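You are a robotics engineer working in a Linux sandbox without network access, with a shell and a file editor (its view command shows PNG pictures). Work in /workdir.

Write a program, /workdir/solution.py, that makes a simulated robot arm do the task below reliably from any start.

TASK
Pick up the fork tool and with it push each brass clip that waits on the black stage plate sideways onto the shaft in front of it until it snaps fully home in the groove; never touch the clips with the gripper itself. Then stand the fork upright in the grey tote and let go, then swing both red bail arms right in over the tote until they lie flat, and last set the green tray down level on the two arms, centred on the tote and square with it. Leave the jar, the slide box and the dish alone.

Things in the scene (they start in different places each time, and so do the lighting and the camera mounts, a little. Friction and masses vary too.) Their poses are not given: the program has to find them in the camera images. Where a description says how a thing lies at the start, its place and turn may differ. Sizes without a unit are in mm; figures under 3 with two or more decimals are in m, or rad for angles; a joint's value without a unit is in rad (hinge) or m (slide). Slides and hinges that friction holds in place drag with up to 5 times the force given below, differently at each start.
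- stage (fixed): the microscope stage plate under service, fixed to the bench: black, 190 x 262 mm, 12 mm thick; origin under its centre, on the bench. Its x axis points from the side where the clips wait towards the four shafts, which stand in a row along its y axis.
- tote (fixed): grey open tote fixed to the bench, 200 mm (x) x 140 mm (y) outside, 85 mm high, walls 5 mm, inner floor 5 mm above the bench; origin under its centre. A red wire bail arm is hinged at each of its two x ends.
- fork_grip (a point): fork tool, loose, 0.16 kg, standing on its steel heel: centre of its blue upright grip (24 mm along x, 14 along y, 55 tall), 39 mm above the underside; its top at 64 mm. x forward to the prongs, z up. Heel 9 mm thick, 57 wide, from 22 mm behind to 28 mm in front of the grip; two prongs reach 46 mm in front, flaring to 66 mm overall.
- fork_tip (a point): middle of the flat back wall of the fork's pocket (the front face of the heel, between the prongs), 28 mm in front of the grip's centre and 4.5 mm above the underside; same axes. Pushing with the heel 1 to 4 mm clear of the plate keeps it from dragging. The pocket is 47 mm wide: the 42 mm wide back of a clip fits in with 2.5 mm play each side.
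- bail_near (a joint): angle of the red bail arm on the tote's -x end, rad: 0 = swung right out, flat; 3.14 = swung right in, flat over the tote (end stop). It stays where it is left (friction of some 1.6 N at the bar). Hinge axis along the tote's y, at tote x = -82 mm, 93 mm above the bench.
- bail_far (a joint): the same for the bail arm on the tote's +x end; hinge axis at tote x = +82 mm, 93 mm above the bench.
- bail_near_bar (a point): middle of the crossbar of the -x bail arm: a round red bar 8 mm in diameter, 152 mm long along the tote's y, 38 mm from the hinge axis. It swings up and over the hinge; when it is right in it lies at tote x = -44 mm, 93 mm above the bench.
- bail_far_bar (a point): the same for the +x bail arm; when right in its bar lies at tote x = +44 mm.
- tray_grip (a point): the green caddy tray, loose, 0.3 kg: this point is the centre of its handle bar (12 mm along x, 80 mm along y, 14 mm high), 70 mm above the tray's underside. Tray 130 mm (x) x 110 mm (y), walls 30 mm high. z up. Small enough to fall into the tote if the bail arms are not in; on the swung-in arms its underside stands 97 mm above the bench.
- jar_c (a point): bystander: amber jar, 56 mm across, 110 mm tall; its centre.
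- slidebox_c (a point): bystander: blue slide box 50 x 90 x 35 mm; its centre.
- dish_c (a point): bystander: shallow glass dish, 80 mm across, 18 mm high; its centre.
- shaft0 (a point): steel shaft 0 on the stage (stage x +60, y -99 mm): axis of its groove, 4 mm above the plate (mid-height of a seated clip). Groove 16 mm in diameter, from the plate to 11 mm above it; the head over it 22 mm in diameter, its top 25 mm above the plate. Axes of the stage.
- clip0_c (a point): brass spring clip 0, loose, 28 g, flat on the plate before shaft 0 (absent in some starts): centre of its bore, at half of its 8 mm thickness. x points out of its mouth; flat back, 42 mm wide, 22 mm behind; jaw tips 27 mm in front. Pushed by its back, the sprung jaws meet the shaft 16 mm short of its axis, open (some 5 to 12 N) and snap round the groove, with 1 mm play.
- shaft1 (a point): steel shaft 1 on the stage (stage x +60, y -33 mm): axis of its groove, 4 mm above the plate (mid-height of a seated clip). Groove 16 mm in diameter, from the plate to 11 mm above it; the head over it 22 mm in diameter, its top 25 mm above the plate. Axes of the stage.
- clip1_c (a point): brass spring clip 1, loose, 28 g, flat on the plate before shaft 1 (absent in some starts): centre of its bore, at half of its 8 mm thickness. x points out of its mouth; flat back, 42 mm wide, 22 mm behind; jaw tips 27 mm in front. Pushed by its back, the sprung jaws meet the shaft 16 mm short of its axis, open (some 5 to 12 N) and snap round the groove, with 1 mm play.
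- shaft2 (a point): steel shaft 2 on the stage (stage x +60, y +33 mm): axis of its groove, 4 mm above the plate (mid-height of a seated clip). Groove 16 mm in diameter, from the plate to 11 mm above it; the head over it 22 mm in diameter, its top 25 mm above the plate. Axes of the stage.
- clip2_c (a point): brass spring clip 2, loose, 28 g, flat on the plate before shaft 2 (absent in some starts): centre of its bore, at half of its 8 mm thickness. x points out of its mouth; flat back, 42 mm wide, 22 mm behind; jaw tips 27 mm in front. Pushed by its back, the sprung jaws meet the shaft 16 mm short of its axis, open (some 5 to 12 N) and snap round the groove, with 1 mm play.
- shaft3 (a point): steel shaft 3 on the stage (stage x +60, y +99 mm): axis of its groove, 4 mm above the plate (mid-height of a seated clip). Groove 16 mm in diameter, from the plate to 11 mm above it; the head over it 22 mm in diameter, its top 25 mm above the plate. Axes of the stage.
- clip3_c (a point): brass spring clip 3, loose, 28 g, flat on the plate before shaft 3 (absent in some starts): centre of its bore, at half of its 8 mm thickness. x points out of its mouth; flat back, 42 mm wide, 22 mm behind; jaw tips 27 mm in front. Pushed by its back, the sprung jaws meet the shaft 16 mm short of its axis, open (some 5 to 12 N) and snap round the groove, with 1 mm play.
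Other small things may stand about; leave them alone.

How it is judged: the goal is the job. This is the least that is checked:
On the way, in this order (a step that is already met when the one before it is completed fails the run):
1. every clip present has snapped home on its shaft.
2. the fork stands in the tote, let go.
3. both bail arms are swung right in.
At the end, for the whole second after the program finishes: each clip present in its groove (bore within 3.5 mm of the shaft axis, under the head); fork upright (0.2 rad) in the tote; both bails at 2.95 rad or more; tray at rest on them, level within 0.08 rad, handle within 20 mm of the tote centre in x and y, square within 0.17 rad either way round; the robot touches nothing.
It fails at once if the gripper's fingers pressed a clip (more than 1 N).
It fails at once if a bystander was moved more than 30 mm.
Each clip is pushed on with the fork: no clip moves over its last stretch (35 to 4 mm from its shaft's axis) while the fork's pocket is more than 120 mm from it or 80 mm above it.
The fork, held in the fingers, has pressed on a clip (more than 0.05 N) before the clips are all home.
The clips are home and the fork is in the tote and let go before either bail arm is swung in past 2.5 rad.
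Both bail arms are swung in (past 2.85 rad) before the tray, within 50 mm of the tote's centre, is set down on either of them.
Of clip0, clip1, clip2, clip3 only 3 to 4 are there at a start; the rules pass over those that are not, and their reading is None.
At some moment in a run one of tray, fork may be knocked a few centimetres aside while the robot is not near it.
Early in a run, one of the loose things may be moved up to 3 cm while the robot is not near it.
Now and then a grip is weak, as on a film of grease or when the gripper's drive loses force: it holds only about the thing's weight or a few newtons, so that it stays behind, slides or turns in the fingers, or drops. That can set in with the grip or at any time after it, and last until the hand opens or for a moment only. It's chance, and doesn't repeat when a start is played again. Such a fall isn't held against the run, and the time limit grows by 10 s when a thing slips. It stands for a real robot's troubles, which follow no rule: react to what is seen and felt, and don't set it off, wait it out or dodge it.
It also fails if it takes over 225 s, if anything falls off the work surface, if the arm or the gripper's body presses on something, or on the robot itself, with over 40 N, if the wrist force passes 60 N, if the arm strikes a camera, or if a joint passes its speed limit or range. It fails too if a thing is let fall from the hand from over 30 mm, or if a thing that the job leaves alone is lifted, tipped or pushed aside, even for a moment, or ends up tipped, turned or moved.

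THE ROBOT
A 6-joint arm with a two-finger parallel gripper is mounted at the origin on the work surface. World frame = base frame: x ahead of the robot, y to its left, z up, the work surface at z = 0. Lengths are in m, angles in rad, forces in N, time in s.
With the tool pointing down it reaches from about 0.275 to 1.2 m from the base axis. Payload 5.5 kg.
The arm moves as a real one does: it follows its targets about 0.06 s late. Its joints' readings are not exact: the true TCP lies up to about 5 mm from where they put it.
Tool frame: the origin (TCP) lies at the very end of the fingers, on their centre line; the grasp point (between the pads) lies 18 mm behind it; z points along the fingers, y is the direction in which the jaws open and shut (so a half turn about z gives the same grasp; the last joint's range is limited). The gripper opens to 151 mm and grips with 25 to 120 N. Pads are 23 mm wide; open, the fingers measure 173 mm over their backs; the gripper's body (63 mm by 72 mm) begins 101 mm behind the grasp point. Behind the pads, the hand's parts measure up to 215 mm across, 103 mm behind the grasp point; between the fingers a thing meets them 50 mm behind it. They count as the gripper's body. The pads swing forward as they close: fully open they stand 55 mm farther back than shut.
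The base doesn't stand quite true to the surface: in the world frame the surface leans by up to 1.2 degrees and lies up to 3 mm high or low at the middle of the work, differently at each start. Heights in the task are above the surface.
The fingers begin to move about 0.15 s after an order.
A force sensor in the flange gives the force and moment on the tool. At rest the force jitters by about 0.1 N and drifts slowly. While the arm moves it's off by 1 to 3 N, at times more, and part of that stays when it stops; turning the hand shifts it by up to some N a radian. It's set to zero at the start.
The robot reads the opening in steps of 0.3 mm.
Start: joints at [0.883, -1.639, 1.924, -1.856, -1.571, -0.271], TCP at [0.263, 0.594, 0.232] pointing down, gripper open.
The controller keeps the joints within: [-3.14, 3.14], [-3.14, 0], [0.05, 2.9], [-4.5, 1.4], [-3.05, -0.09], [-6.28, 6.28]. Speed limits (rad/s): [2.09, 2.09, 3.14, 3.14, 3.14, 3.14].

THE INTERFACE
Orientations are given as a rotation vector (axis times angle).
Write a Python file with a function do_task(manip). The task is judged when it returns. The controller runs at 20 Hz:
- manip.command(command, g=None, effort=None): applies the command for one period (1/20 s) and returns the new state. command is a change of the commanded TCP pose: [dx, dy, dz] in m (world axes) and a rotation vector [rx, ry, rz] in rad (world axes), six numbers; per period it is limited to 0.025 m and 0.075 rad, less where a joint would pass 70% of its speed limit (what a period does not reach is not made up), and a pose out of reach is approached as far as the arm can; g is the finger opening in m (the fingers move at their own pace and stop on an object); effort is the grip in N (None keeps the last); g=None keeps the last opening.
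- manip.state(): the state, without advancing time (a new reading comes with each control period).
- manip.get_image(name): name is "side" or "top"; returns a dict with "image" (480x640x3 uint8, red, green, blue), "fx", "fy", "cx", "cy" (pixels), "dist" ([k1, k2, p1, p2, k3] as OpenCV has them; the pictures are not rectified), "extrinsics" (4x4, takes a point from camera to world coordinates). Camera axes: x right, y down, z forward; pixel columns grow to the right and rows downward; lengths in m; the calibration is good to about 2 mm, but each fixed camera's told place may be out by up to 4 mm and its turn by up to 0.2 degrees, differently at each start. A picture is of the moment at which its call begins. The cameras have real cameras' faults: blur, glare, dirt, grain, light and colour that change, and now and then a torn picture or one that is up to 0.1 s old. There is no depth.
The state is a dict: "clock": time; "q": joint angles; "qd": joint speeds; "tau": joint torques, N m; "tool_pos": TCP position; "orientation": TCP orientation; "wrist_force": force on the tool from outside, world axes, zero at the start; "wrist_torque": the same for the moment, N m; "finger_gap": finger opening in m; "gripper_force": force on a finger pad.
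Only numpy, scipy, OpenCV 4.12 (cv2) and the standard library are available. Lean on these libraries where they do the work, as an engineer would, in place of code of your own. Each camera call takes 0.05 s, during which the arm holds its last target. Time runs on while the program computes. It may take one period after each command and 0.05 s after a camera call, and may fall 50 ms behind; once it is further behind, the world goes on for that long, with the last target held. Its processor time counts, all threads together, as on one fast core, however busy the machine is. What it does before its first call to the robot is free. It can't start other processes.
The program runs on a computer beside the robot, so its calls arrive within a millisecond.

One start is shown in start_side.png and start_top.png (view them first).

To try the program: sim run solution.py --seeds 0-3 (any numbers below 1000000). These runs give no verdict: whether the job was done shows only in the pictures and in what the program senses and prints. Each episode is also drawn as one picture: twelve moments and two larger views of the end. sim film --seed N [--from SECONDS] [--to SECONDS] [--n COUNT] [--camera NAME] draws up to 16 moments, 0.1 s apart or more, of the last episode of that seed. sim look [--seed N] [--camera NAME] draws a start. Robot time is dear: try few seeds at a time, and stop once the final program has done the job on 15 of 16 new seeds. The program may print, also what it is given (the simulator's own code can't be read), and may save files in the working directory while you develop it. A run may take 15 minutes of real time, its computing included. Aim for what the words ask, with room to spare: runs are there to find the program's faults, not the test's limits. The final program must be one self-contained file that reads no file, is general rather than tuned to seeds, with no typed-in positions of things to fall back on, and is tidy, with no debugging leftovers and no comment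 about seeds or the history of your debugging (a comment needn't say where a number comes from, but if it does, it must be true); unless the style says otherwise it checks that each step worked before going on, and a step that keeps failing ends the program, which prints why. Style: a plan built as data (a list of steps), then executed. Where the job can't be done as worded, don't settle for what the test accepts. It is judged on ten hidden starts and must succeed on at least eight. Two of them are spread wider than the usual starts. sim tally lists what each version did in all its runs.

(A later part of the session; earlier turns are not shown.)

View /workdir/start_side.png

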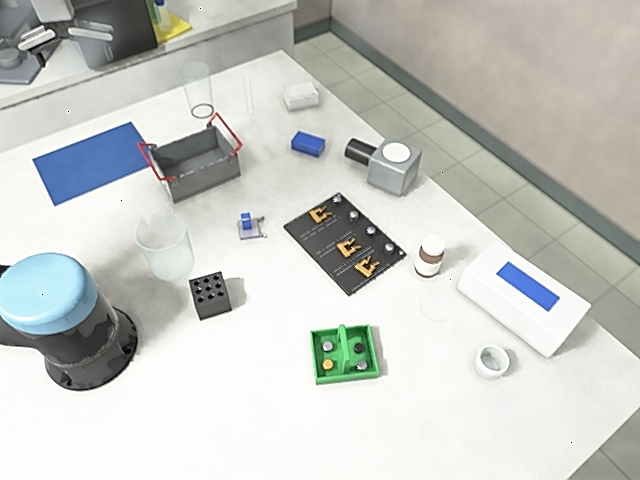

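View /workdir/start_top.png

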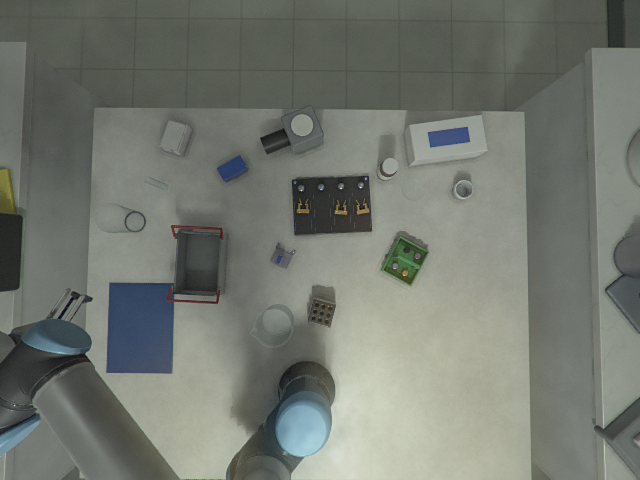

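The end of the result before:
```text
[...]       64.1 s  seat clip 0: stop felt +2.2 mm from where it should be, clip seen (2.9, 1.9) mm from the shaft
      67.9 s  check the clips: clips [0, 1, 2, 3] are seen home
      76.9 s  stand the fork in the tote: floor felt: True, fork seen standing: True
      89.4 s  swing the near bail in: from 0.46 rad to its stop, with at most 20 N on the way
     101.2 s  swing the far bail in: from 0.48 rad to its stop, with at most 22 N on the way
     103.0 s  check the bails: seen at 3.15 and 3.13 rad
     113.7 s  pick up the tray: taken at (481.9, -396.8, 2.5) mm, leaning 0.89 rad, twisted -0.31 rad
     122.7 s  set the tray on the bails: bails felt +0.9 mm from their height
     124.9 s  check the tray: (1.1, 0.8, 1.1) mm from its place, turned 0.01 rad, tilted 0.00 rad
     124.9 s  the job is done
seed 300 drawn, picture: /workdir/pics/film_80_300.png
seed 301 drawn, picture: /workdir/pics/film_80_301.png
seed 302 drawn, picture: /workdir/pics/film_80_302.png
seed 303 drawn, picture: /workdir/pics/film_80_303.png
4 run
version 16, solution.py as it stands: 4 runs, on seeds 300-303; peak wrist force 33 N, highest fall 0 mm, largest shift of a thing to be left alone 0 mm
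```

```bash
cd /workdir && sim run solution.py --seeds 304-307 2>&1 | tee f_304.txt; sim tally | tail -1
```

```text
seed 304: ran (142.81 s, 2.21 s of it while the program computed)
  peaks (forces smoothed over 0.04 s; joint_speed as a share of its limit): {'wrist_N': 36.7, 'joint_speed': 0.48}
  printed:
       0.2 s  survey the bench: clips [0, 1, 2, 3], bails at 0.66 and 0.50 rad, the base may turn to -3.14 rad
       0.2 s  find the fork: at (412.3, -95.3) mm, turned -0.63 rad
       0.2 s  check the fork's place: at (412.3, -95.3) mm, turned -0.63 rad
      10.2 s  pick up the fork: held, leaning 0.00 rad
      23.7 s  feel the stage: felt (3.5, 0.8, 0.3) mm from where it was seen
      33.9 s  seat clip 3: stop felt +0.7 mm from where it should be, clip seen (2.4, 3.4) mm from the shaft
      44.2 s  seat clip 2: stop felt +1.2 mm from where it should be, clip seen (3.0, 2.7) mm from the shaft
      54.5 s  seat clip 1: stop felt +1.6 mm from where it should be, clip seen (1.9, 3.8) mm from the shaft
      65.0 s  seat clip 0: stop felt +2.1 mm from where it should be, clip seen (3.0, 4.5) mm from the shaft
      69.5 s  check the clips: clips [0, 1, 2, 3] are seen home
      78.5 s  stand the fork in the tote: floor felt: True, fork seen standing: True
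      90.7 s  swing the near bail in: from 0.66 rad to its stop, with at most 19 N on the way
     102.3 s  swing the far bail in: from 0.50 rad to its stop, with at most 23 N on the way
     104.0 s  check the bails: seen at 3.12 and 3.15 rad
     112.9 s  pick up the tray FAILED: the grip is down to 11 N; resuming at 'pick up the tray'
     130.4 s  pick up the tray: taken at (446.1, -424.3, 3.8) mm, leaning 0.00 rad, twisted 0.00 rad
     139.1 s  set the tray on the bails: bails felt +3.6 mm from their height
     140.8 s  check the tray: (-0.5, -4.9, 1.2) mm from its place, turned 0.02 rad, tilted 0.00 rad
     140.8 s  the job is done
seed 305: ran (126.27 s, 1.38 s of it while the program computed)
  peaks (forces smoothed over 0.04 s; joint_speed as a share of its limit): {'wrist_N': 29.81, 'joint_speed': 0.5}
  printed:
       0.2 s  survey the bench: clips [0, 1, 2], bails at 0.20 and 0.58 rad, the base may turn to -0.59 rad
       0.2 s  find the fork: at (422.0, 86.6) mm, turned 0.79 rad
       0.2 s  check the fork's place: at (422.0, 86.6) mm, turned 0.79 rad
       8.2 s  pick up the fork FAILED: the grip is down to 9 N; resuming at 'find the fork'
      12.3 s  find the fork: at (420.5, 84.1) mm, turned 0.79 rad
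      12.3 s  check the fork's place: at (420.5, 84.1) mm, turned 0.79 rad
      20.2 s  pick up the fork: held, leaning 0.05 rad
      33.8 s  feel the stage: felt (1.4, -0.1, -1.6) mm from where it was seen
      43.4 s  seat clip 2: stop felt +1.2 mm from where it should be, clip seen (0.6, -0.7) mm from the shaft
      54.0 s  seat clip 1: stop felt +1.9 mm from where it should be, clip seen (0.6, 0.2) mm from the shaft
      64.7 s  seat clip 0: stop felt +2.5 mm from where it should be, clip seen (0.8, -0.5) mm from the shaft
      69.0 s  check the clips: clips [0, 1, 2] are seen home
      77.8 s  stand the fork in the tote: floor felt: True, fork seen standing: True
      90.7 s  swing the near bail in: from 0.20 rad to its stop, with at most 21 N on the way
     102.2 s  swing the far bail in: from 0.58 rad to its stop, with at most 13 N on the way
     104.0 s  check the bails: seen at 3.13 and 3.12 rad
     114.1 s  pick up the tray: taken at (591.3, -336.0, -0.5) mm, leaning 0.49 rad, twisted -0.05 rad
     122.4 s  set the tray on the bails: bails felt +6.0 mm from their height
     124.3 s  check the tray: (0.4, -3.3, 1.1) mm from its place, turned 0.01 rad, tilted 0.00 rad
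     124.3 s  the job is done
seed 306: ran (155.6 s, 2.15 s of it while the program computed)
  peaks (forces smoothed over 0.04 s; joint_speed as a share of its limit): {'wrist_N': 35.67, 'joint_speed': 0.53}
  printed:
       0.2 s  survey the bench: clips [1, 2, 3], bails at 0.67 and 0.63 rad, the base may turn to -0.59 rad
       0.2 s  find the fork: at (412.3, -125.7) mm, turned 0.58 rad
       5.6 s  bring the fork within reach FAILED: the fork is no longer where it was seen; resuming at 'find the fork'
       9.8 s  find the fork: at (418.1, -147.7) mm, turned 0.58 rad
      17.6 s  bring the fork within reach FAILED: the grip is down to 26 N; resuming at 'find the fork'
      22.6 s  find the fork: at (418.7, -148.9) mm, turned 0.63 rad
      36.6 s  bring the fork within reach: moved to (436.3, -115.4) mm, leaning 0.21 rad
      40.6 s  check the fork's place: at (437.3, -117.7) mm, turned 0.00 rad
      49.4 s  pick up the fork: held, leaning 0.10 rad
      62.3 s  feel the stage: felt (1.7, -3.5, 1.6) mm from where it was seen
      72.7 s  seat clip 3: stop felt +1.3 mm from where it should be, clip seen (1.5, 3.0) mm from the shaft
      83.5 s  seat clip 2: stop felt +1.6 mm from where it should be, clip seen (1.9, 2.0) mm from the shaft
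      94.3 s  seat clip 1: stop felt +1.8 mm from where it should be, clip seen (1.2, 1.1) mm from the shaft
      97.8 s  check the clips: clips [1, 2, 3] are seen home
     106.6 s  stand the fork in the tote: floor felt: True, fork seen standing: True
     119.0 s  swing the near bail in: from 0.67 rad to its stop, with at most 18 N on the way
     130.4 s  swing the far bail in: from 0.63 rad to its stop, with at most 22 N on the way
     132.3 s  check the bails: seen at 3.16 and 3.19 rad
     142.8 s  pick up the tray: taken at (544.5, -357.2, -4.6) mm, leaning 0.70 rad, twisted -0.21 rad
     151.2 s  set the tray on the bails: bails felt -0.7 mm from their height
     153.6 s  check the tray: (1.0, 1.5, -2.6) mm from its place, turned 0.01 rad, tilted 0.00 rad
     153.6 s  the job is done
seed 307: ran (123.97 s, 1.37 s of it while the program computed)
  peaks (forces smoothed over 0.04 s; joint_speed as a share of its limit): {'wrist_N': 29.23, 'joint_speed': 0.4}
  printed:
       0.2 s  survey the bench: clips [0, 1, 3], bails at 0.26 and 0.50 rad, the base may turn to -0.60 rad
       0.2 s  find the fork: at (421.7, -41.8) mm, turned -0.31 rad
       0.2 s  check the fork's place: at (421.7, -41.8) mm, turned -0.31 rad
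       5.1 s  pick up the fork FAILED: the fork is no longer where it was seen; resuming at 'find the fork'
       9.0 s  find the fork: at (440.5, -44.8) mm, turned -0.31 rad
       9.0 s  check the fork's place: at (440.5, -44.8) mm, turned -0.31 rad
      17.4 s  pick up the fork: held, leaning 0.12 rad
      30.6 s  feel the stage: felt (1.8, -0.6, -0.1) mm from where it was seen
      40.5 s  seat clip 3: stop felt +0.3 mm from where it should be, clip seen (1.5, -1.1) mm from the shaft
      52.0 s  seat clip 1: stop felt +1.7 mm from where it should be, clip seen (1.5, -1.6) mm from the shaft
      62.7 s  seat clip 0: stop felt +2.1 mm from where it should be, clip seen (0.8, -1.4) mm from the shaft
      66.8 s  check the clips: clips [0, 1, 3] are seen home
      75.6 s  stand the fork in the tote: floor felt: True, fork seen standing: True
      88.6 s  swing the near bail in: from 0.26 rad to its stop, with at most 16 N on the way
     100.2 s  swing the far bail in: from 0.50 rad to its stop, with at most 15 N on the way
     102.0 s  check the bails: seen at 3.04 and 3.09 rad
     111.8 s  pick up the tray: taken at (368.6, -289.4, 5.6) mm, leaning 0.59 rad, twisted 0.00 rad
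     120.0 s  set the tray on the bails: bails felt +5.8 mm from their height
     122.0 s  check the tray: (0.6, -4.0, 3.0) mm from its place, turned 0.00 rad, tilted 0.00 rad
     122.0 s  the job is done
seed 304 drawn, picture: /workdir/pics/film_84_304.png
seed 305 drawn, picture: /workdir/pics/film_84_305.png
seed 306 drawn, picture: /workdir/pics/film_84_306.png
seed 307 drawn, picture: /workdir/pics/film_84_307.png
4 run
version 16, solution.py as it stands: 8 runs, on seeds 300-307; peak wrist force 37 N, highest fall 0 mm, largest shift of a thing to be left alone 20 mm
```

```bash
cd /workdir && for s in 304:142.7 305:126.2 306:155.5 307:123.9; do for c in top side; do sim film --seed ${s%:*} --from 0 --to ${s#*:} --n 2 --camera $c; done; done
```

```text
picture: /workdir/pics/part_4_304.png
picture: /workdir/pics/part_5_304.png
picture: /workdir/pics/part_6_305.png
picture: /workdir/pics/part_7_305.png
picture: /workdir/pics/part_8_306.png
picture: /workdir/pics/part_9_306.png
picture: /workdir/pics/part_10_307.png
picture: /workdir/pics/part_11_307.png
```

```bash
cd /workdir && python3 - <<'P'
import cv2,numpy as np
rows=[]
for k,s in zip((4,6,8,10),(304,305,306,307)):
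    r=[]
    for j in (0,1):
        im=cv2.imread('pics/part_%d_%d.png'%(k+j,s)).astype(np.float32); w=im.shape[1]//2
        a,b=im[:,:w],im[:,w:2*w]
        la,lb=[np.log(cv2.GaussianBlur(x.mean(2),(0,0),.9)+8) for x in (a,b)]
        e=la-lb; e-=cv2.GaussianBlur(e,(0,0),12)
        o=np.clip(128+e*800,0,255).astype(np.uint8); cv2.putText(o,str(s),(5,45),0,.8,255,2); r.append(o)
    rows.append(np.hstack(r))
cv2.imwrite('z.png',np.vstack(rows[:2]));cv2.imwrite('z2.png',np.vstack(rows[2:]))
P
```

View /workdir/z.png

View /workdir/z2.png

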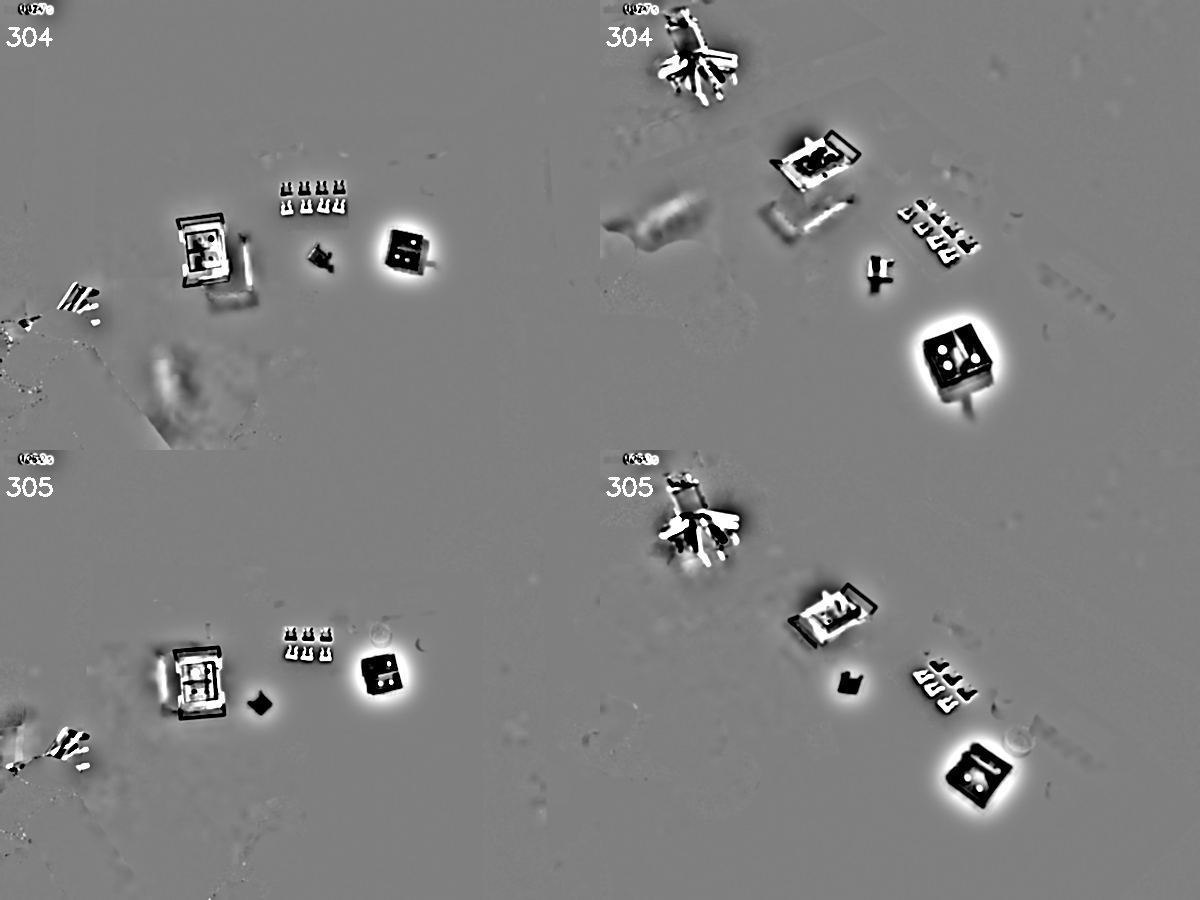

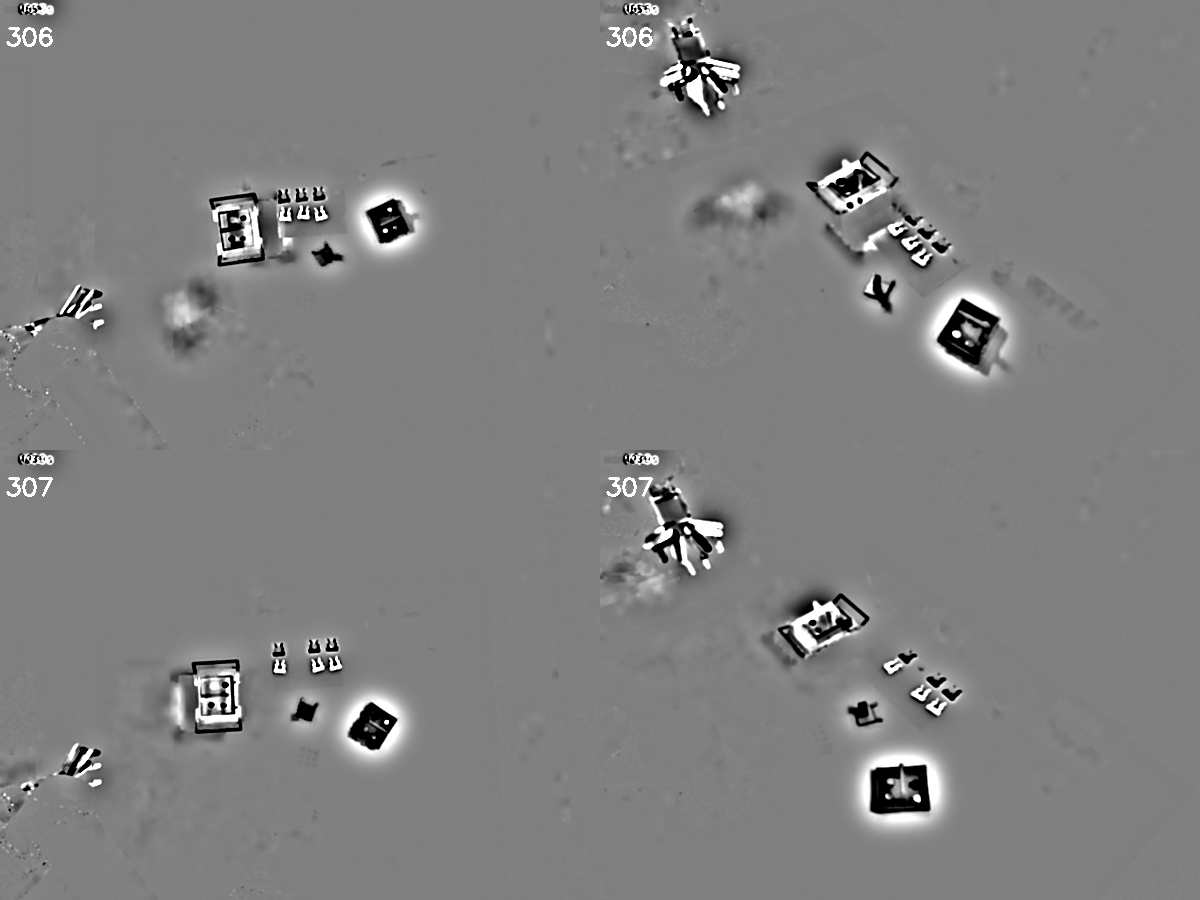

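```bash
cd /workdir && python3 - <<'P'
import subprocess,cv2,numpy as np,re
def fr(t0,t1,c):
    o=subprocess.run(f'sim film --seed 305 --from {t0} --to {t1} --n 2 --camera {c}',shell=True,capture_output=True,text=True).stdout
    im=cv2.imread(o.split()[-1]); w=im.shape[1]//2; return im[:,:w],im[:,w:2*w]
T=[(0,30),(70,103.5),(110,111.5),(112.3,113),(114,126)]
rows=[[],[]]
for t in T:
    for k,(c,(x,y)) in enumerate((('top',(380,205)),('side',(400,305)))):
        for im,tt in zip(fr(*t,c),t):
            cr=im[y-55:y+55,x-55:x+55].astype(np.float32); m=np.median(cr)
            cr=cv2.resize(np.clip(128+(cr-m)*2.2,0,255).astype(np.uint8),(300,300),interpolation=cv2.INTER_CUBIC)
            cv2.putText(cr,str(tt),(3,18),0,.6,(0,0,255),2); rows[k].append(cr)
cv2.imwrite('z.png',np.vstack([np.hstack(r[i:i+5]) for r in rows for i in (0,5)]))
P
```

View /workdir/z.png

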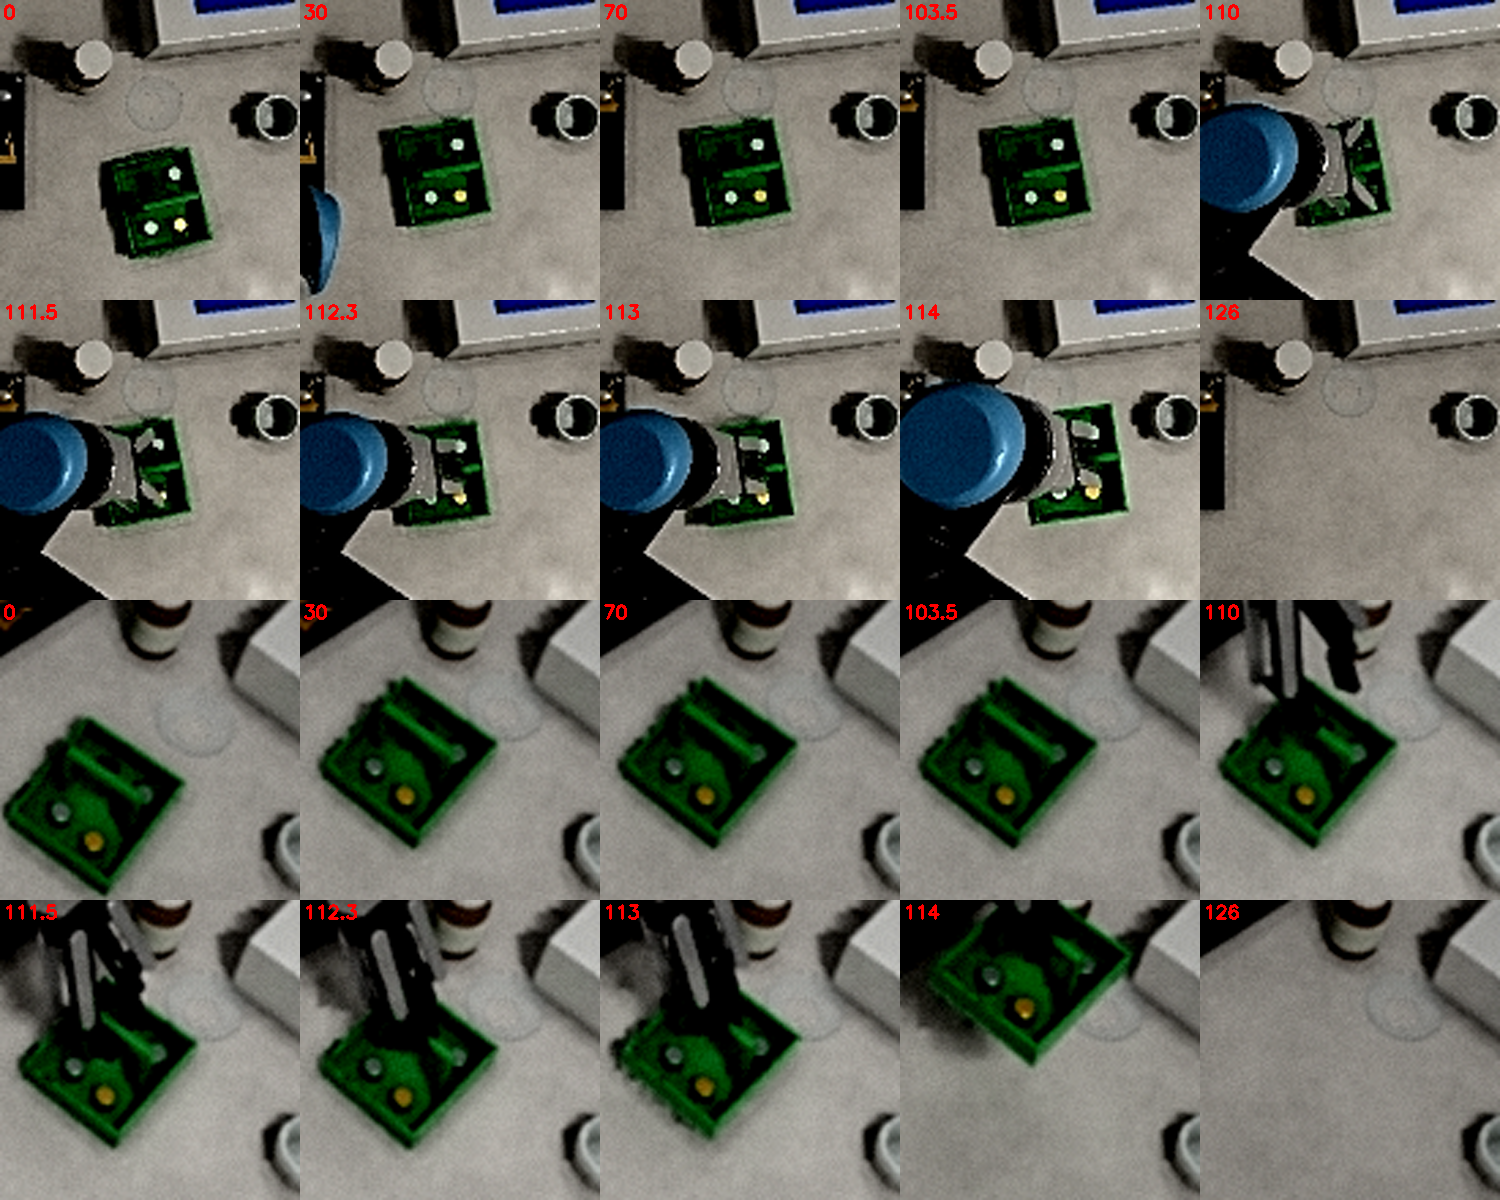

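```bash
cd /workdir && sim run solution.py --seeds 308-311 2>&1 | tee f_308.txt; sim tally | tail -1
```

```text
seed 308: ran (115.84 s, 1.29 s of it while the program computed)
  peaks (forces smoothed over 0.04 s; joint_speed as a share of its limit): {'wrist_N': 29.64, 'joint_speed': 0.38}
  printed:
       0.2 s  survey the bench: clips [0, 1, 3], bails at 0.24 and 0.31 rad, the base may turn to -0.61 rad
       0.2 s  find the fork: at (453.7, 100.9) mm, turned -0.10 rad
       0.2 s  check the fork's place: at (453.7, 100.9) mm, turned -0.10 rad
       9.2 s  pick up the fork: held, leaning 0.00 rad
      22.6 s  feel the stage: felt (2.4, 1.2, 1.8) mm from where it was seen
      32.8 s  seat clip 3: stop felt +1.5 mm from where it should be, clip seen (2.0, 3.1) mm from the shaft
      43.8 s  seat clip 1: stop felt +1.6 mm from where it should be, clip seen (1.7, 2.7) mm from the shaft
      54.1 s  seat clip 0: stop felt +1.6 mm from where it should be, clip seen (1.1, 1.6) mm from the shaft
      58.0 s  check the clips: clips [0, 1, 3] are seen home
      66.6 s  stand the fork in the tote: floor felt: True, fork seen standing: True
      79.2 s  swing the near bail in: from 0.24 rad to its stop, with at most 18 N on the way
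      91.3 s  swing the far bail in: from 0.31 rad to its stop, with at most 18 N on the way
      93.2 s  check the bails: seen at 3.14 and 3.11 rad
     103.4 s  pick up the tray: taken at (507.0, -361.8, 3.9) mm, leaning 0.63 rad, twisted -0.16 rad
     111.9 s  set the tray on the bails: bails felt +4.5 mm from their height
     113.9 s  check the tray: (0.9, -2.4, 2.4) mm from its place, turned 0.03 rad, tilted 0.00 rad
     113.9 s  the job is done
seed 309: ran (131.39 s, 1.69 s of it while the program computed)
  peaks (forces smoothed over 0.04 s; joint_speed as a share of its limit): {'wrist_N': 26.94, 'joint_speed': 0.49}
  printed:
       0.2 s  survey the bench: clips [1, 2, 3], bails at 0.22 and 0.30 rad, the base may turn to -0.61 rad
       0.2 s  find the fork: at (429.3, 52.1) mm, turned 0.68 rad
       0.2 s  check the fork's place: at (429.3, 52.1) mm, turned 0.68 rad
       9.4 s  pick up the fork: held, leaning 0.00 rad
      22.4 s  feel the stage: felt (-3.6, 1.9, -1.0) mm from where it was seen
      32.0 s  seat clip 3: stop felt +0.7 mm from where it should be, clip seen (1.1, 0.4) mm from the shaft
      42.0 s  seat clip 2: stop felt +1.3 mm from where it should be, clip seen (0.9, 3.3) mm from the shaft
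      51.9 s  seat clip 1: stop felt +2.1 mm from where it should be, clip seen (0.4, 0.9) mm from the shaft
      55.5 s  check the clips: clips [1, 2, 3] are seen home
      64.4 s  stand the fork in the tote: floor felt: True, fork seen standing: True
      77.4 s  swing the near bail in: from 0.22 rad to its stop, with at most 18 N on the way
      89.5 s  swing the far bail in: from 0.30 rad to its stop, with at most 20 N on the way
      91.3 s  check the bails: seen at 3.08 and 3.10 rad
     100.8 s  pick up the tray FAILED: the grip is down to 8 N; resuming at 'pick up the tray'
     118.2 s  pick up the tray: taken at (347.4, -392.4, -3.0) mm, leaning 0.99 rad, twisted -0.10 rad
     127.1 s  set the tray on the bails: bails felt +1.3 mm from their height
     129.4 s  check the tray: (0.6, -3.8, 2.0) mm from its place, turned 0.00 rad, tilted 0.00 rad
     129.4 s  the job is done
seed 310: ran (133.88 s, 1.68 s of it while the program computed)
  peaks (forces smoothed over 0.04 s; joint_speed as a share of its limit): {'wrist_N': 30.38, 'joint_speed': 0.37}
  printed:
       0.2 s  survey the bench: clips [0, 1, 2, 3], bails at 0.68 and 0.35 rad, the base may turn to -0.60 rad
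       0.2 s  find the fork: at (430.0, 23.8) mm, turned 0.00 rad
       0.2 s  check the fork's place: at (430.0, 23.8) mm, turned 0.00 rad
       5.1 s  pick up the fork FAILED: the fork is no longer where it was seen; resuming at 'find the fork'
       8.7 s  find the fork: at (426.2, 51.2) mm, turned 0.00 rad
       8.7 s  check the fork's place: at (426.2, 51.2) mm, turned 0.00 rad
      16.7 s  pick up the fork: held, leaning 0.12 rad
      29.9 s  feel the stage: felt (-1.5, 1.1, 0.9) mm from where it was seen
      40.2 s  seat clip 3: stop felt +1.0 mm from where it should be, clip seen (-0.5, -0.6) mm from the shaft
      50.3 s  seat clip 2: stop felt +1.2 mm from where it should be, clip seen (0.1, -0.2) mm from the shaft
      60.5 s  seat clip 1: stop felt +1.2 mm from where it should be, clip seen (-0.6, -0.9) mm from the shaft
      70.7 s  seat clip 0: stop felt +1.3 mm from where it should be, clip seen (0.1, -0.9) mm from the shaft
      74.6 s  check the clips: clips [0, 1, 2, 3] are seen home
      83.7 s  stand the fork in the tote: floor felt: True, fork seen standing: True
      96.1 s  swing the near bail in: from 0.68 rad to its stop, with at most 18 N on the way
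     107.3 s  swing the far bail in: from 0.35 rad to its stop, with at most 22 N on the way
     109.2 s  check the bails: seen at 3.12 and 3.10 rad
     119.9 s  pick up the tray: taken at (365.3, -430.5, 7.9) mm, leaning 1.12 rad, twisted -0.21 rad
     129.5 s  set the tray on the bails: bails felt -3.0 mm from their height
     131.9 s  check the tray: (2.5, -2.5, -2.1) mm from its place, turned 0.01 rad, tilted 0.00 rad
     131.9 s  the job is done
seed 311: ran (148.16 s, 2.16 s of it while the program computed)
  peaks (forces smoothed over 0.04 s; joint_speed as a share of its limit): {'wrist_N': 32.27, 'joint_speed': 0.48}
  printed:
       0.2 s  survey the bench: clips [0, 1, 3], bails at 0.44 and 0.63 rad, the base may turn to -3.14 rad
       0.2 s  find the fork: at (468.2, 119.4) mm, turned -0.47 rad
       0.2 s  check the fork's place: at (468.2, 119.4) mm, turned -0.47 rad
       9.2 s  pick up the fork: held, leaning 0.00 rad
      22.8 s  feel the stage: felt (-0.1, 2.0, 2.9) mm from where it was seen
      33.2 s  seat clip 3: stop felt +1.1 mm from where it should be, clip seen (1.3, 0.0) mm from the shaft
      44.4 s  seat clip 1: stop felt +1.6 mm from where it should be, clip seen (1.9, -0.3) mm from the shaft
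      54.5 s  seat clip 0: stop felt +1.8 mm from where it should be, clip seen (2.4, -0.5) mm from the shaft
      59.1 s  check the clips: clips [0, 1, 3] are seen home
      67.7 s  stand the fork in the tote: floor felt: True, fork seen standing: True
      80.0 s  swing the near bail in: from 0.44 rad to its stop, with at most 11 N on the way
      91.6 s  swing the far bail in: from 0.63 rad to its stop, with at most 13 N on the way
      93.2 s  check the bails: seen at 3.17 and 3.12 rad
     102.0 s  pick up the tray FAILED: the grip is down to 19 N; resuming at 'pick up the tray'
     118.4 s  pick up the tray FAILED: the grip is down to 31 N; resuming at 'pick up the tray'
     135.9 s  pick up the tray: taken at (460.5, -410.1, 8.2) mm, leaning 0.00 rad, twisted 0.00 rad
     144.6 s  set the tray on the bails: bails felt +4.5 mm from their height
     146.2 s  check the tray: (-0.0, -3.2, 1.0) mm from its place, turned 0.01 rad, tilted 0.00 rad
     146.2 s  the job is done
seed 308 drawn, picture: /workdir/pics/film_88_308.png
seed 309 drawn, picture: /workdir/pics/film_88_309.png
seed 310 drawn, picture: /workdir/pics/film_88_310.png
seed 311 drawn, picture: /workdir/pics/film_88_311.png
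4 run
version 16, solution.py as it stands: 12 runs, on seeds 300-311; peak wrist force 37 N, highest fall 0 mm, largest shift of a thing to be left alone 20 mm
```

```bash
cd /workdir && sim run solution.py --seeds 312-315 2>&1 | tee f_312.txt; sim tally | tail -1
```

```text
seed 312: ran (117.67 s, 1.47 s of it while the program computed)
  peaks (forces smoothed over 0.04 s; joint_speed as a share of its limit): {'wrist_N': 33.27, 'joint_speed': 0.42}
  printed:
       0.2 s  survey the bench: clips [0, 2, 3], bails at 0.42 and 0.27 rad, the base may turn to -0.60 rad
       0.2 s  find the fork: at (395.1, -141.6) mm, turned 0.05 rad
       0.2 s  check the fork's place: at (395.1, -141.6) mm, turned 0.05 rad
      10.3 s  pick up the fork: held, leaning 0.24 rad
      24.3 s  feel the stage: felt (4.0, -0.1, -2.9) mm from where it was seen
      34.6 s  seat clip 3: stop felt +1.1 mm from where it should be, clip seen (-0.6, -0.8) mm from the shaft
      44.6 s  seat clip 2: stop felt +1.2 mm from where it should be, clip seen (-1.2, -0.2) mm from the shaft
      55.0 s  seat clip 0: stop felt +1.3 mm from where it should be, clip seen (-0.3, -0.7) mm from the shaft
      58.7 s  check the clips: clips [0, 2, 3] are seen home
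      67.8 s  stand the fork in the tote: floor felt: True, fork seen standing: True
      80.6 s  swing the near bail in: from 0.42 rad to its stop, with at most 23 N on the way
      92.8 s  swing the far bail in: from 0.27 rad to its stop, with at most 21 N on the way
      94.7 s  check the bails: seen at 3.10 and 3.11 rad
     104.7 s  pick up the tray: taken at (406.4, -357.4, 4.9) mm, leaning 0.72 rad, twisted 0.00 rad
     113.4 s  set the tray on the bails: bails felt +0.1 mm from their height
     115.7 s  check the tray: (1.6, 0.8, 1.2) mm from its place, turned 0.00 rad, tilted 0.00 rad
     115.7 s  the job is done
seed 313: ran (129.3 s, 1.7 s of it while the program computed)
  peaks (forces smoothed over 0.04 s; joint_speed as a share of its limit): {'wrist_N': 27.72, 'joint_speed': 0.41}
  printed:
       0.2 s  survey the bench: clips [0, 1, 2, 3], bails at 0.09 and 0.53 rad, the base may turn to -0.61 rad
       0.2 s  find the fork: at (450.4, -163.5) mm, turned 0.42 rad
       0.2 s  check the fork's place: at (450.4, -163.5) mm, turned 0.42 rad
      10.6 s  pick up the fork: held, leaning 0.28 rad
      24.9 s  feel the stage: felt (-1.0, 2.7, -0.2) mm from where it was seen
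      35.4 s  seat clip 3: stop felt +1.7 mm from where it should be, clip seen (0.5, 0.2) mm from the shaft
      45.8 s  seat clip 2: stop felt +1.7 mm from where it should be, clip seen (1.3, 1.3) mm from the shaft
      56.4 s  seat clip 1: stop felt +1.8 mm from where it should be, clip seen (1.0, 1.1) mm from the shaft
      66.6 s  seat clip 0: stop felt +2.0 mm from where it should be, clip seen (0.3, -0.4) mm from the shaft
      70.6 s  check the clips: clips [0, 1, 2, 3] are seen home
      79.3 s  stand the fork in the tote: floor felt: True, fork seen standing: True
      91.9 s  swing the near bail in: from 0.09 rad to its stop, with at most 15 N on the way
     103.7 s  swing the far bail in: from 0.53 rad to its stop, with at most 15 N on the way
     105.4 s  check the bails: seen at 3.16 and 3.13 rad
     116.1 s  pick up the tray: taken at (399.5, -372.5, -0.5) mm, leaning 0.89 rad, twisted -0.21 rad
     125.6 s  set the tray on the bails: bails felt +0.1 mm from their height
     127.4 s  check the tray: (2.0, -2.9, 0.1) mm from its place, turned 0.02 rad, tilted 0.00 rad
     127.4 s  the job is done
seed 314: ran (113.52 s, 1.27 s of it while the program computed)
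  peaks (forces smoothed over 0.04 s; joint_speed as a share of its limit): {'wrist_N': 29.05, 'joint_speed': 0.41}
  printed:
       0.2 s  survey the bench: clips [1, 2, 3], bails at 0.32 and 0.58 rad, the base may turn to -0.59 rad
       0.2 s  find the fork: at (501.9, -132.9) mm, turned -1.15 rad
       0.2 s  check the fork's place: at (501.9, -132.9) mm, turned -1.15 rad
      10.3 s  pick up the fork: held, leaning 0.03 rad
      23.6 s  feel the stage: felt (1.3, 1.1, 6.2) mm from where it was seen
      33.4 s  seat clip 3: stop felt +1.1 mm from where it should be, clip seen (1.0, 2.9) mm from the shaft
      43.3 s  seat clip 2: stop felt +1.5 mm from where it should be, clip seen (1.5, 4.0) mm from the shaft
      53.0 s  seat clip 1: stop felt +1.6 mm from where it should be, clip seen (1.8, 3.2) mm from the shaft
      56.6 s  check the clips: clips [1, 2, 3] are seen home
      64.8 s  stand the fork in the tote: floor felt: True, fork seen standing: True
      76.5 s  swing the near bail in: from 0.32 rad to its stop, with at most 16 N on the way
      88.2 s  swing the far bail in: from 0.58 rad to its stop, with at most 16 N on the way
      90.0 s  check the bails: seen at 3.21 and 3.11 rad
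     100.5 s  pick up the tray: taken at (433.5, -384.1, -2.5) mm, leaning 0.80 rad, twisted -0.10 rad
     109.8 s  set the tray on the bails: bails felt +1.1 mm from their height
     111.6 s  check the tray: (0.9, -2.0, 0.7) mm from its place, turned 0.02 rad, tilted 0.00 rad
     111.6 s  the job is done
seed 315: ran (127.63 s, 1.58 s of it while the program computed)
  peaks (forces smoothed over 0.04 s; joint_speed as a share of its limit): {'wrist_N': 30.52, 'joint_speed': 0.44}
  printed:
       0.2 s  survey the bench: clips [0, 1, 2, 3], bails at 0.22 and 0.22 rad, the base may turn to -0.59 rad
       0.2 s  find the fork: at (418.2, -88.0) mm, turned 0.00 rad
       0.2 s  check the fork's place: at (418.2, -88.0) mm, turned 0.00 rad
      10.1 s  pick up the fork: held, leaning 0.07 rad
      23.4 s  feel the stage: felt (2.4, -2.6, 1.2) mm from where it was seen
      33.3 s  seat clip 3: stop felt +0.8 mm from where it should be, clip seen (1.8, -0.1) mm from the shaft
      43.5 s  seat clip 2: stop felt +1.2 mm from where it should be, clip seen (2.3, -0.8) mm from the shaft
      53.7 s  seat clip 1: stop felt +1.7 mm from where it should be, clip seen (2.2, -0.8) mm from the shaft
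      63.6 s  seat clip 0: stop felt +2.2 mm from where it should be, clip seen (2.6, -1.8) mm from the shaft
      67.5 s  check the clips: clips [0, 1, 2, 3] are seen home
      76.2 s  stand the fork in the tote: floor felt: True, fork seen standing: True
      88.3 s  swing the near bail in: from 0.22 rad to its stop, with at most 17 N on the way
     100.5 s  swing the far bail in: from 0.22 rad to its stop, with at most 18 N on the way
     102.2 s  check the bails: seen at 3.17 and 3.13 rad
     113.8 s  pick up the tray: taken at (375.5, -419.0, 2.6) mm, leaning 1.13 rad, twisted -0.42 rad
     123.6 s  set the tray on the bails: bails felt +2.6 mm from their height
     125.7 s  check the tray: (1.6, -0.9, 1.6) mm from its place, turned 0.01 rad, tilted 0.00 rad
     125.7 s  the job is done
seed 312 drawn, picture: /workdir/pics/film_92_312.png
seed 313 drawn, picture: /workdir/pics/film_92_313.png
seed 314 drawn, picture: /workdir/pics/film_92_314.png
seed 315 drawn, picture: /workdir/pics/film_92_315.png
4 run
version 16, solution.py as it stands: 16 runs, on seeds 300-315; peak wrist force 37 N, highest fall 0 mm, largest shift of a thing to be left alone 20 mm
```

```bash
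cd /workdir && python3 - <<'P'
import subprocess,cv2,numpy as np,re,glob
txt=''.join(open(f'f_{k}.txt').read() for k in (300,304,308,312))
D=[]
for s,t in re.findall(r'seed (\d+): ran \(([\d.]+) s',txt):
    if int(s)<308: continue
    o=subprocess.run(f'sim film --seed {s} --from 0 --to {float(t)-.1} --n 2 --camera top',shell=True,capture_output=True,text=True).stdout
    im=cv2.imread(o.split()[-1]).astype(np.float32); w=im.shape[1]//2
    la,lb=[np.log(cv2.GaussianBlur(x.mean(2),(0,0),.9)+8) for x in (im[:,:w],im[:,w:2*w])]
    e=la-lb; e-=cv2.GaussianBlur(e,(0,0),12)
    o=np.clip(128+e*1100,0,255).astype(np.uint8)[100:380,80:510].copy(); cv2.putText(o,s,(5,25),0,.8,255,2); D.append(o)
D.append(D[0]*0)
cv2.imwrite('z2.png',np.vstack([np.hstack(D[i:i+3]) for i in (0,3,6)]))
E=[]
for s in range(300,316):
    im=cv2.imread(glob.glob(f'pics/film_*_{s}.png')[-1])[675:,:600][140:320,150:380]
    o=cv2.resize(cv2.convertScaleAbs(im,alpha=1.35),None,fx=1.8,fy=1.8,interpolation=cv2.INTER_CUBIC); cv2.putText(o,str(s),(5,25),0,.8,(0,255,255),2); E.append(o)
cv2.imwrite('z.png',np.vstack([np.hstack(E[i:i+4]) for i in range(0,16,4)]))
P
md5sum solution.py; grep -h "FAILED" f_3*.txt | sed 's/^ *[0-9.]* s *//' | sed 's/[0-9]* N/x N/' | sort | uniq -c
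```

View /workdir/z.png

View /workdir/z2.png

```text
112fd6e9c2f997b6cfa3f61a78c8cc18  solution.py
      1 bring the fork within reach FAILED: the fork is no longer where it was seen; resuming at 'find the fork'
      1 bring the fork within reach FAILED: the grip is down to x N; resuming at 'find the fork'
      4 pick up the fork FAILED: the fork is no longer where it was seen; resuming at 'find the fork'
      1 pick up the fork FAILED: the grip is down to x N; resuming at 'find the fork'
      4 pick up the tray FAILED: the grip is down to x N; resuming at 'pick up the tray'
```

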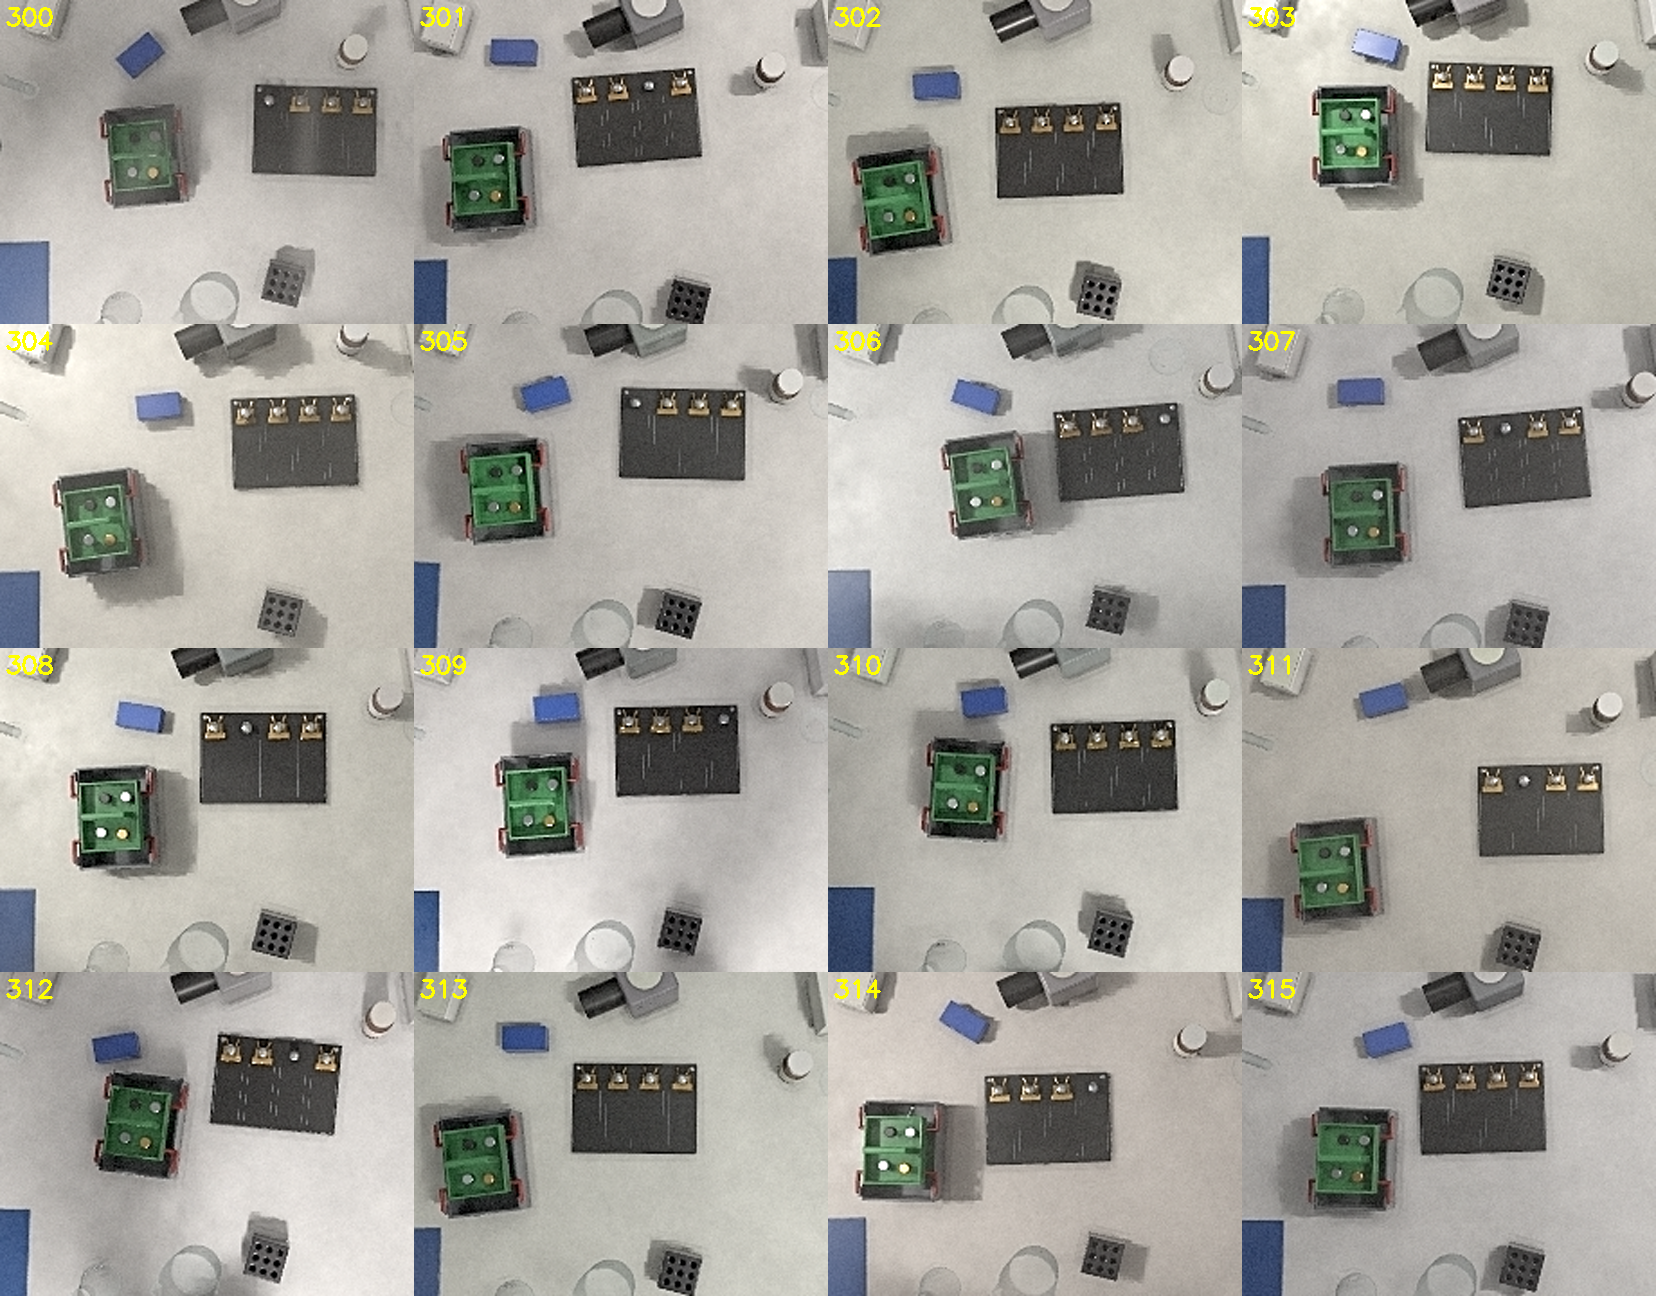

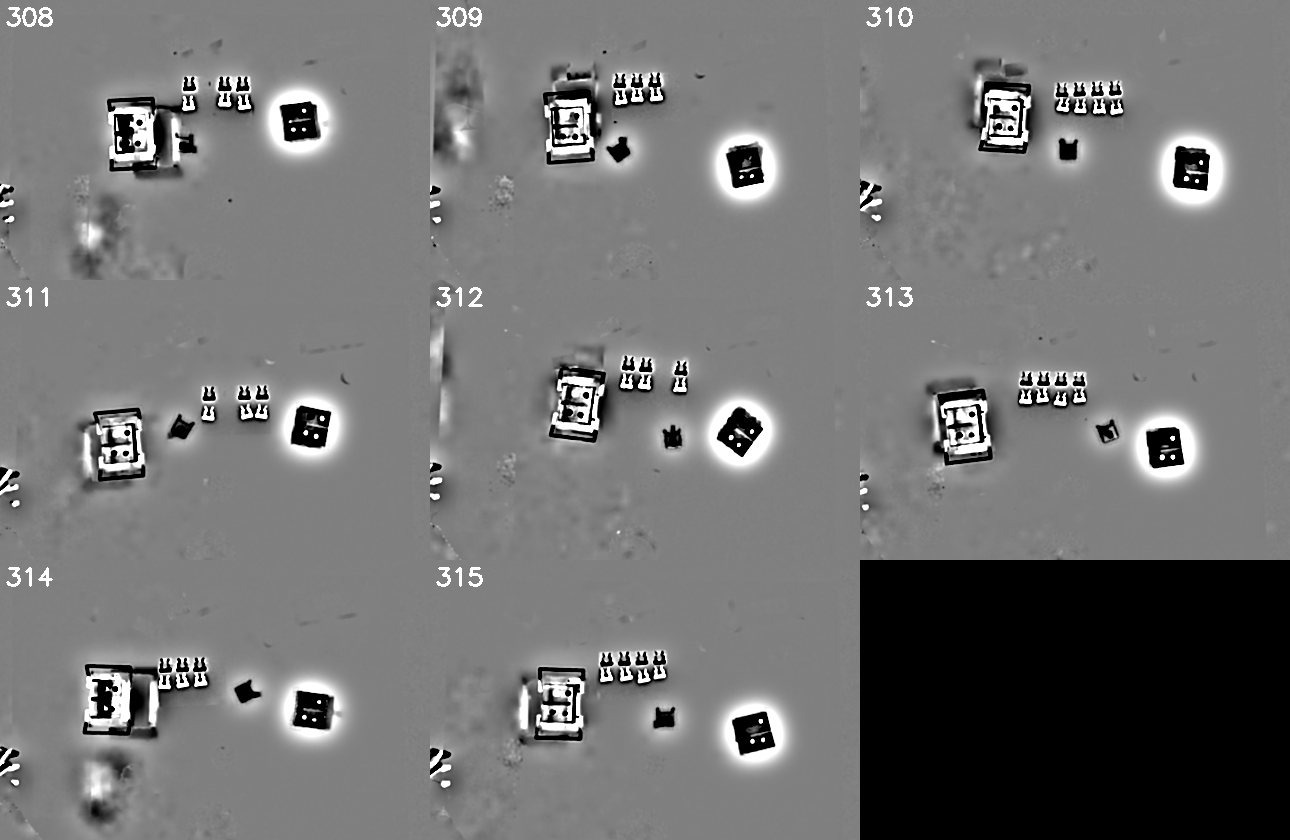

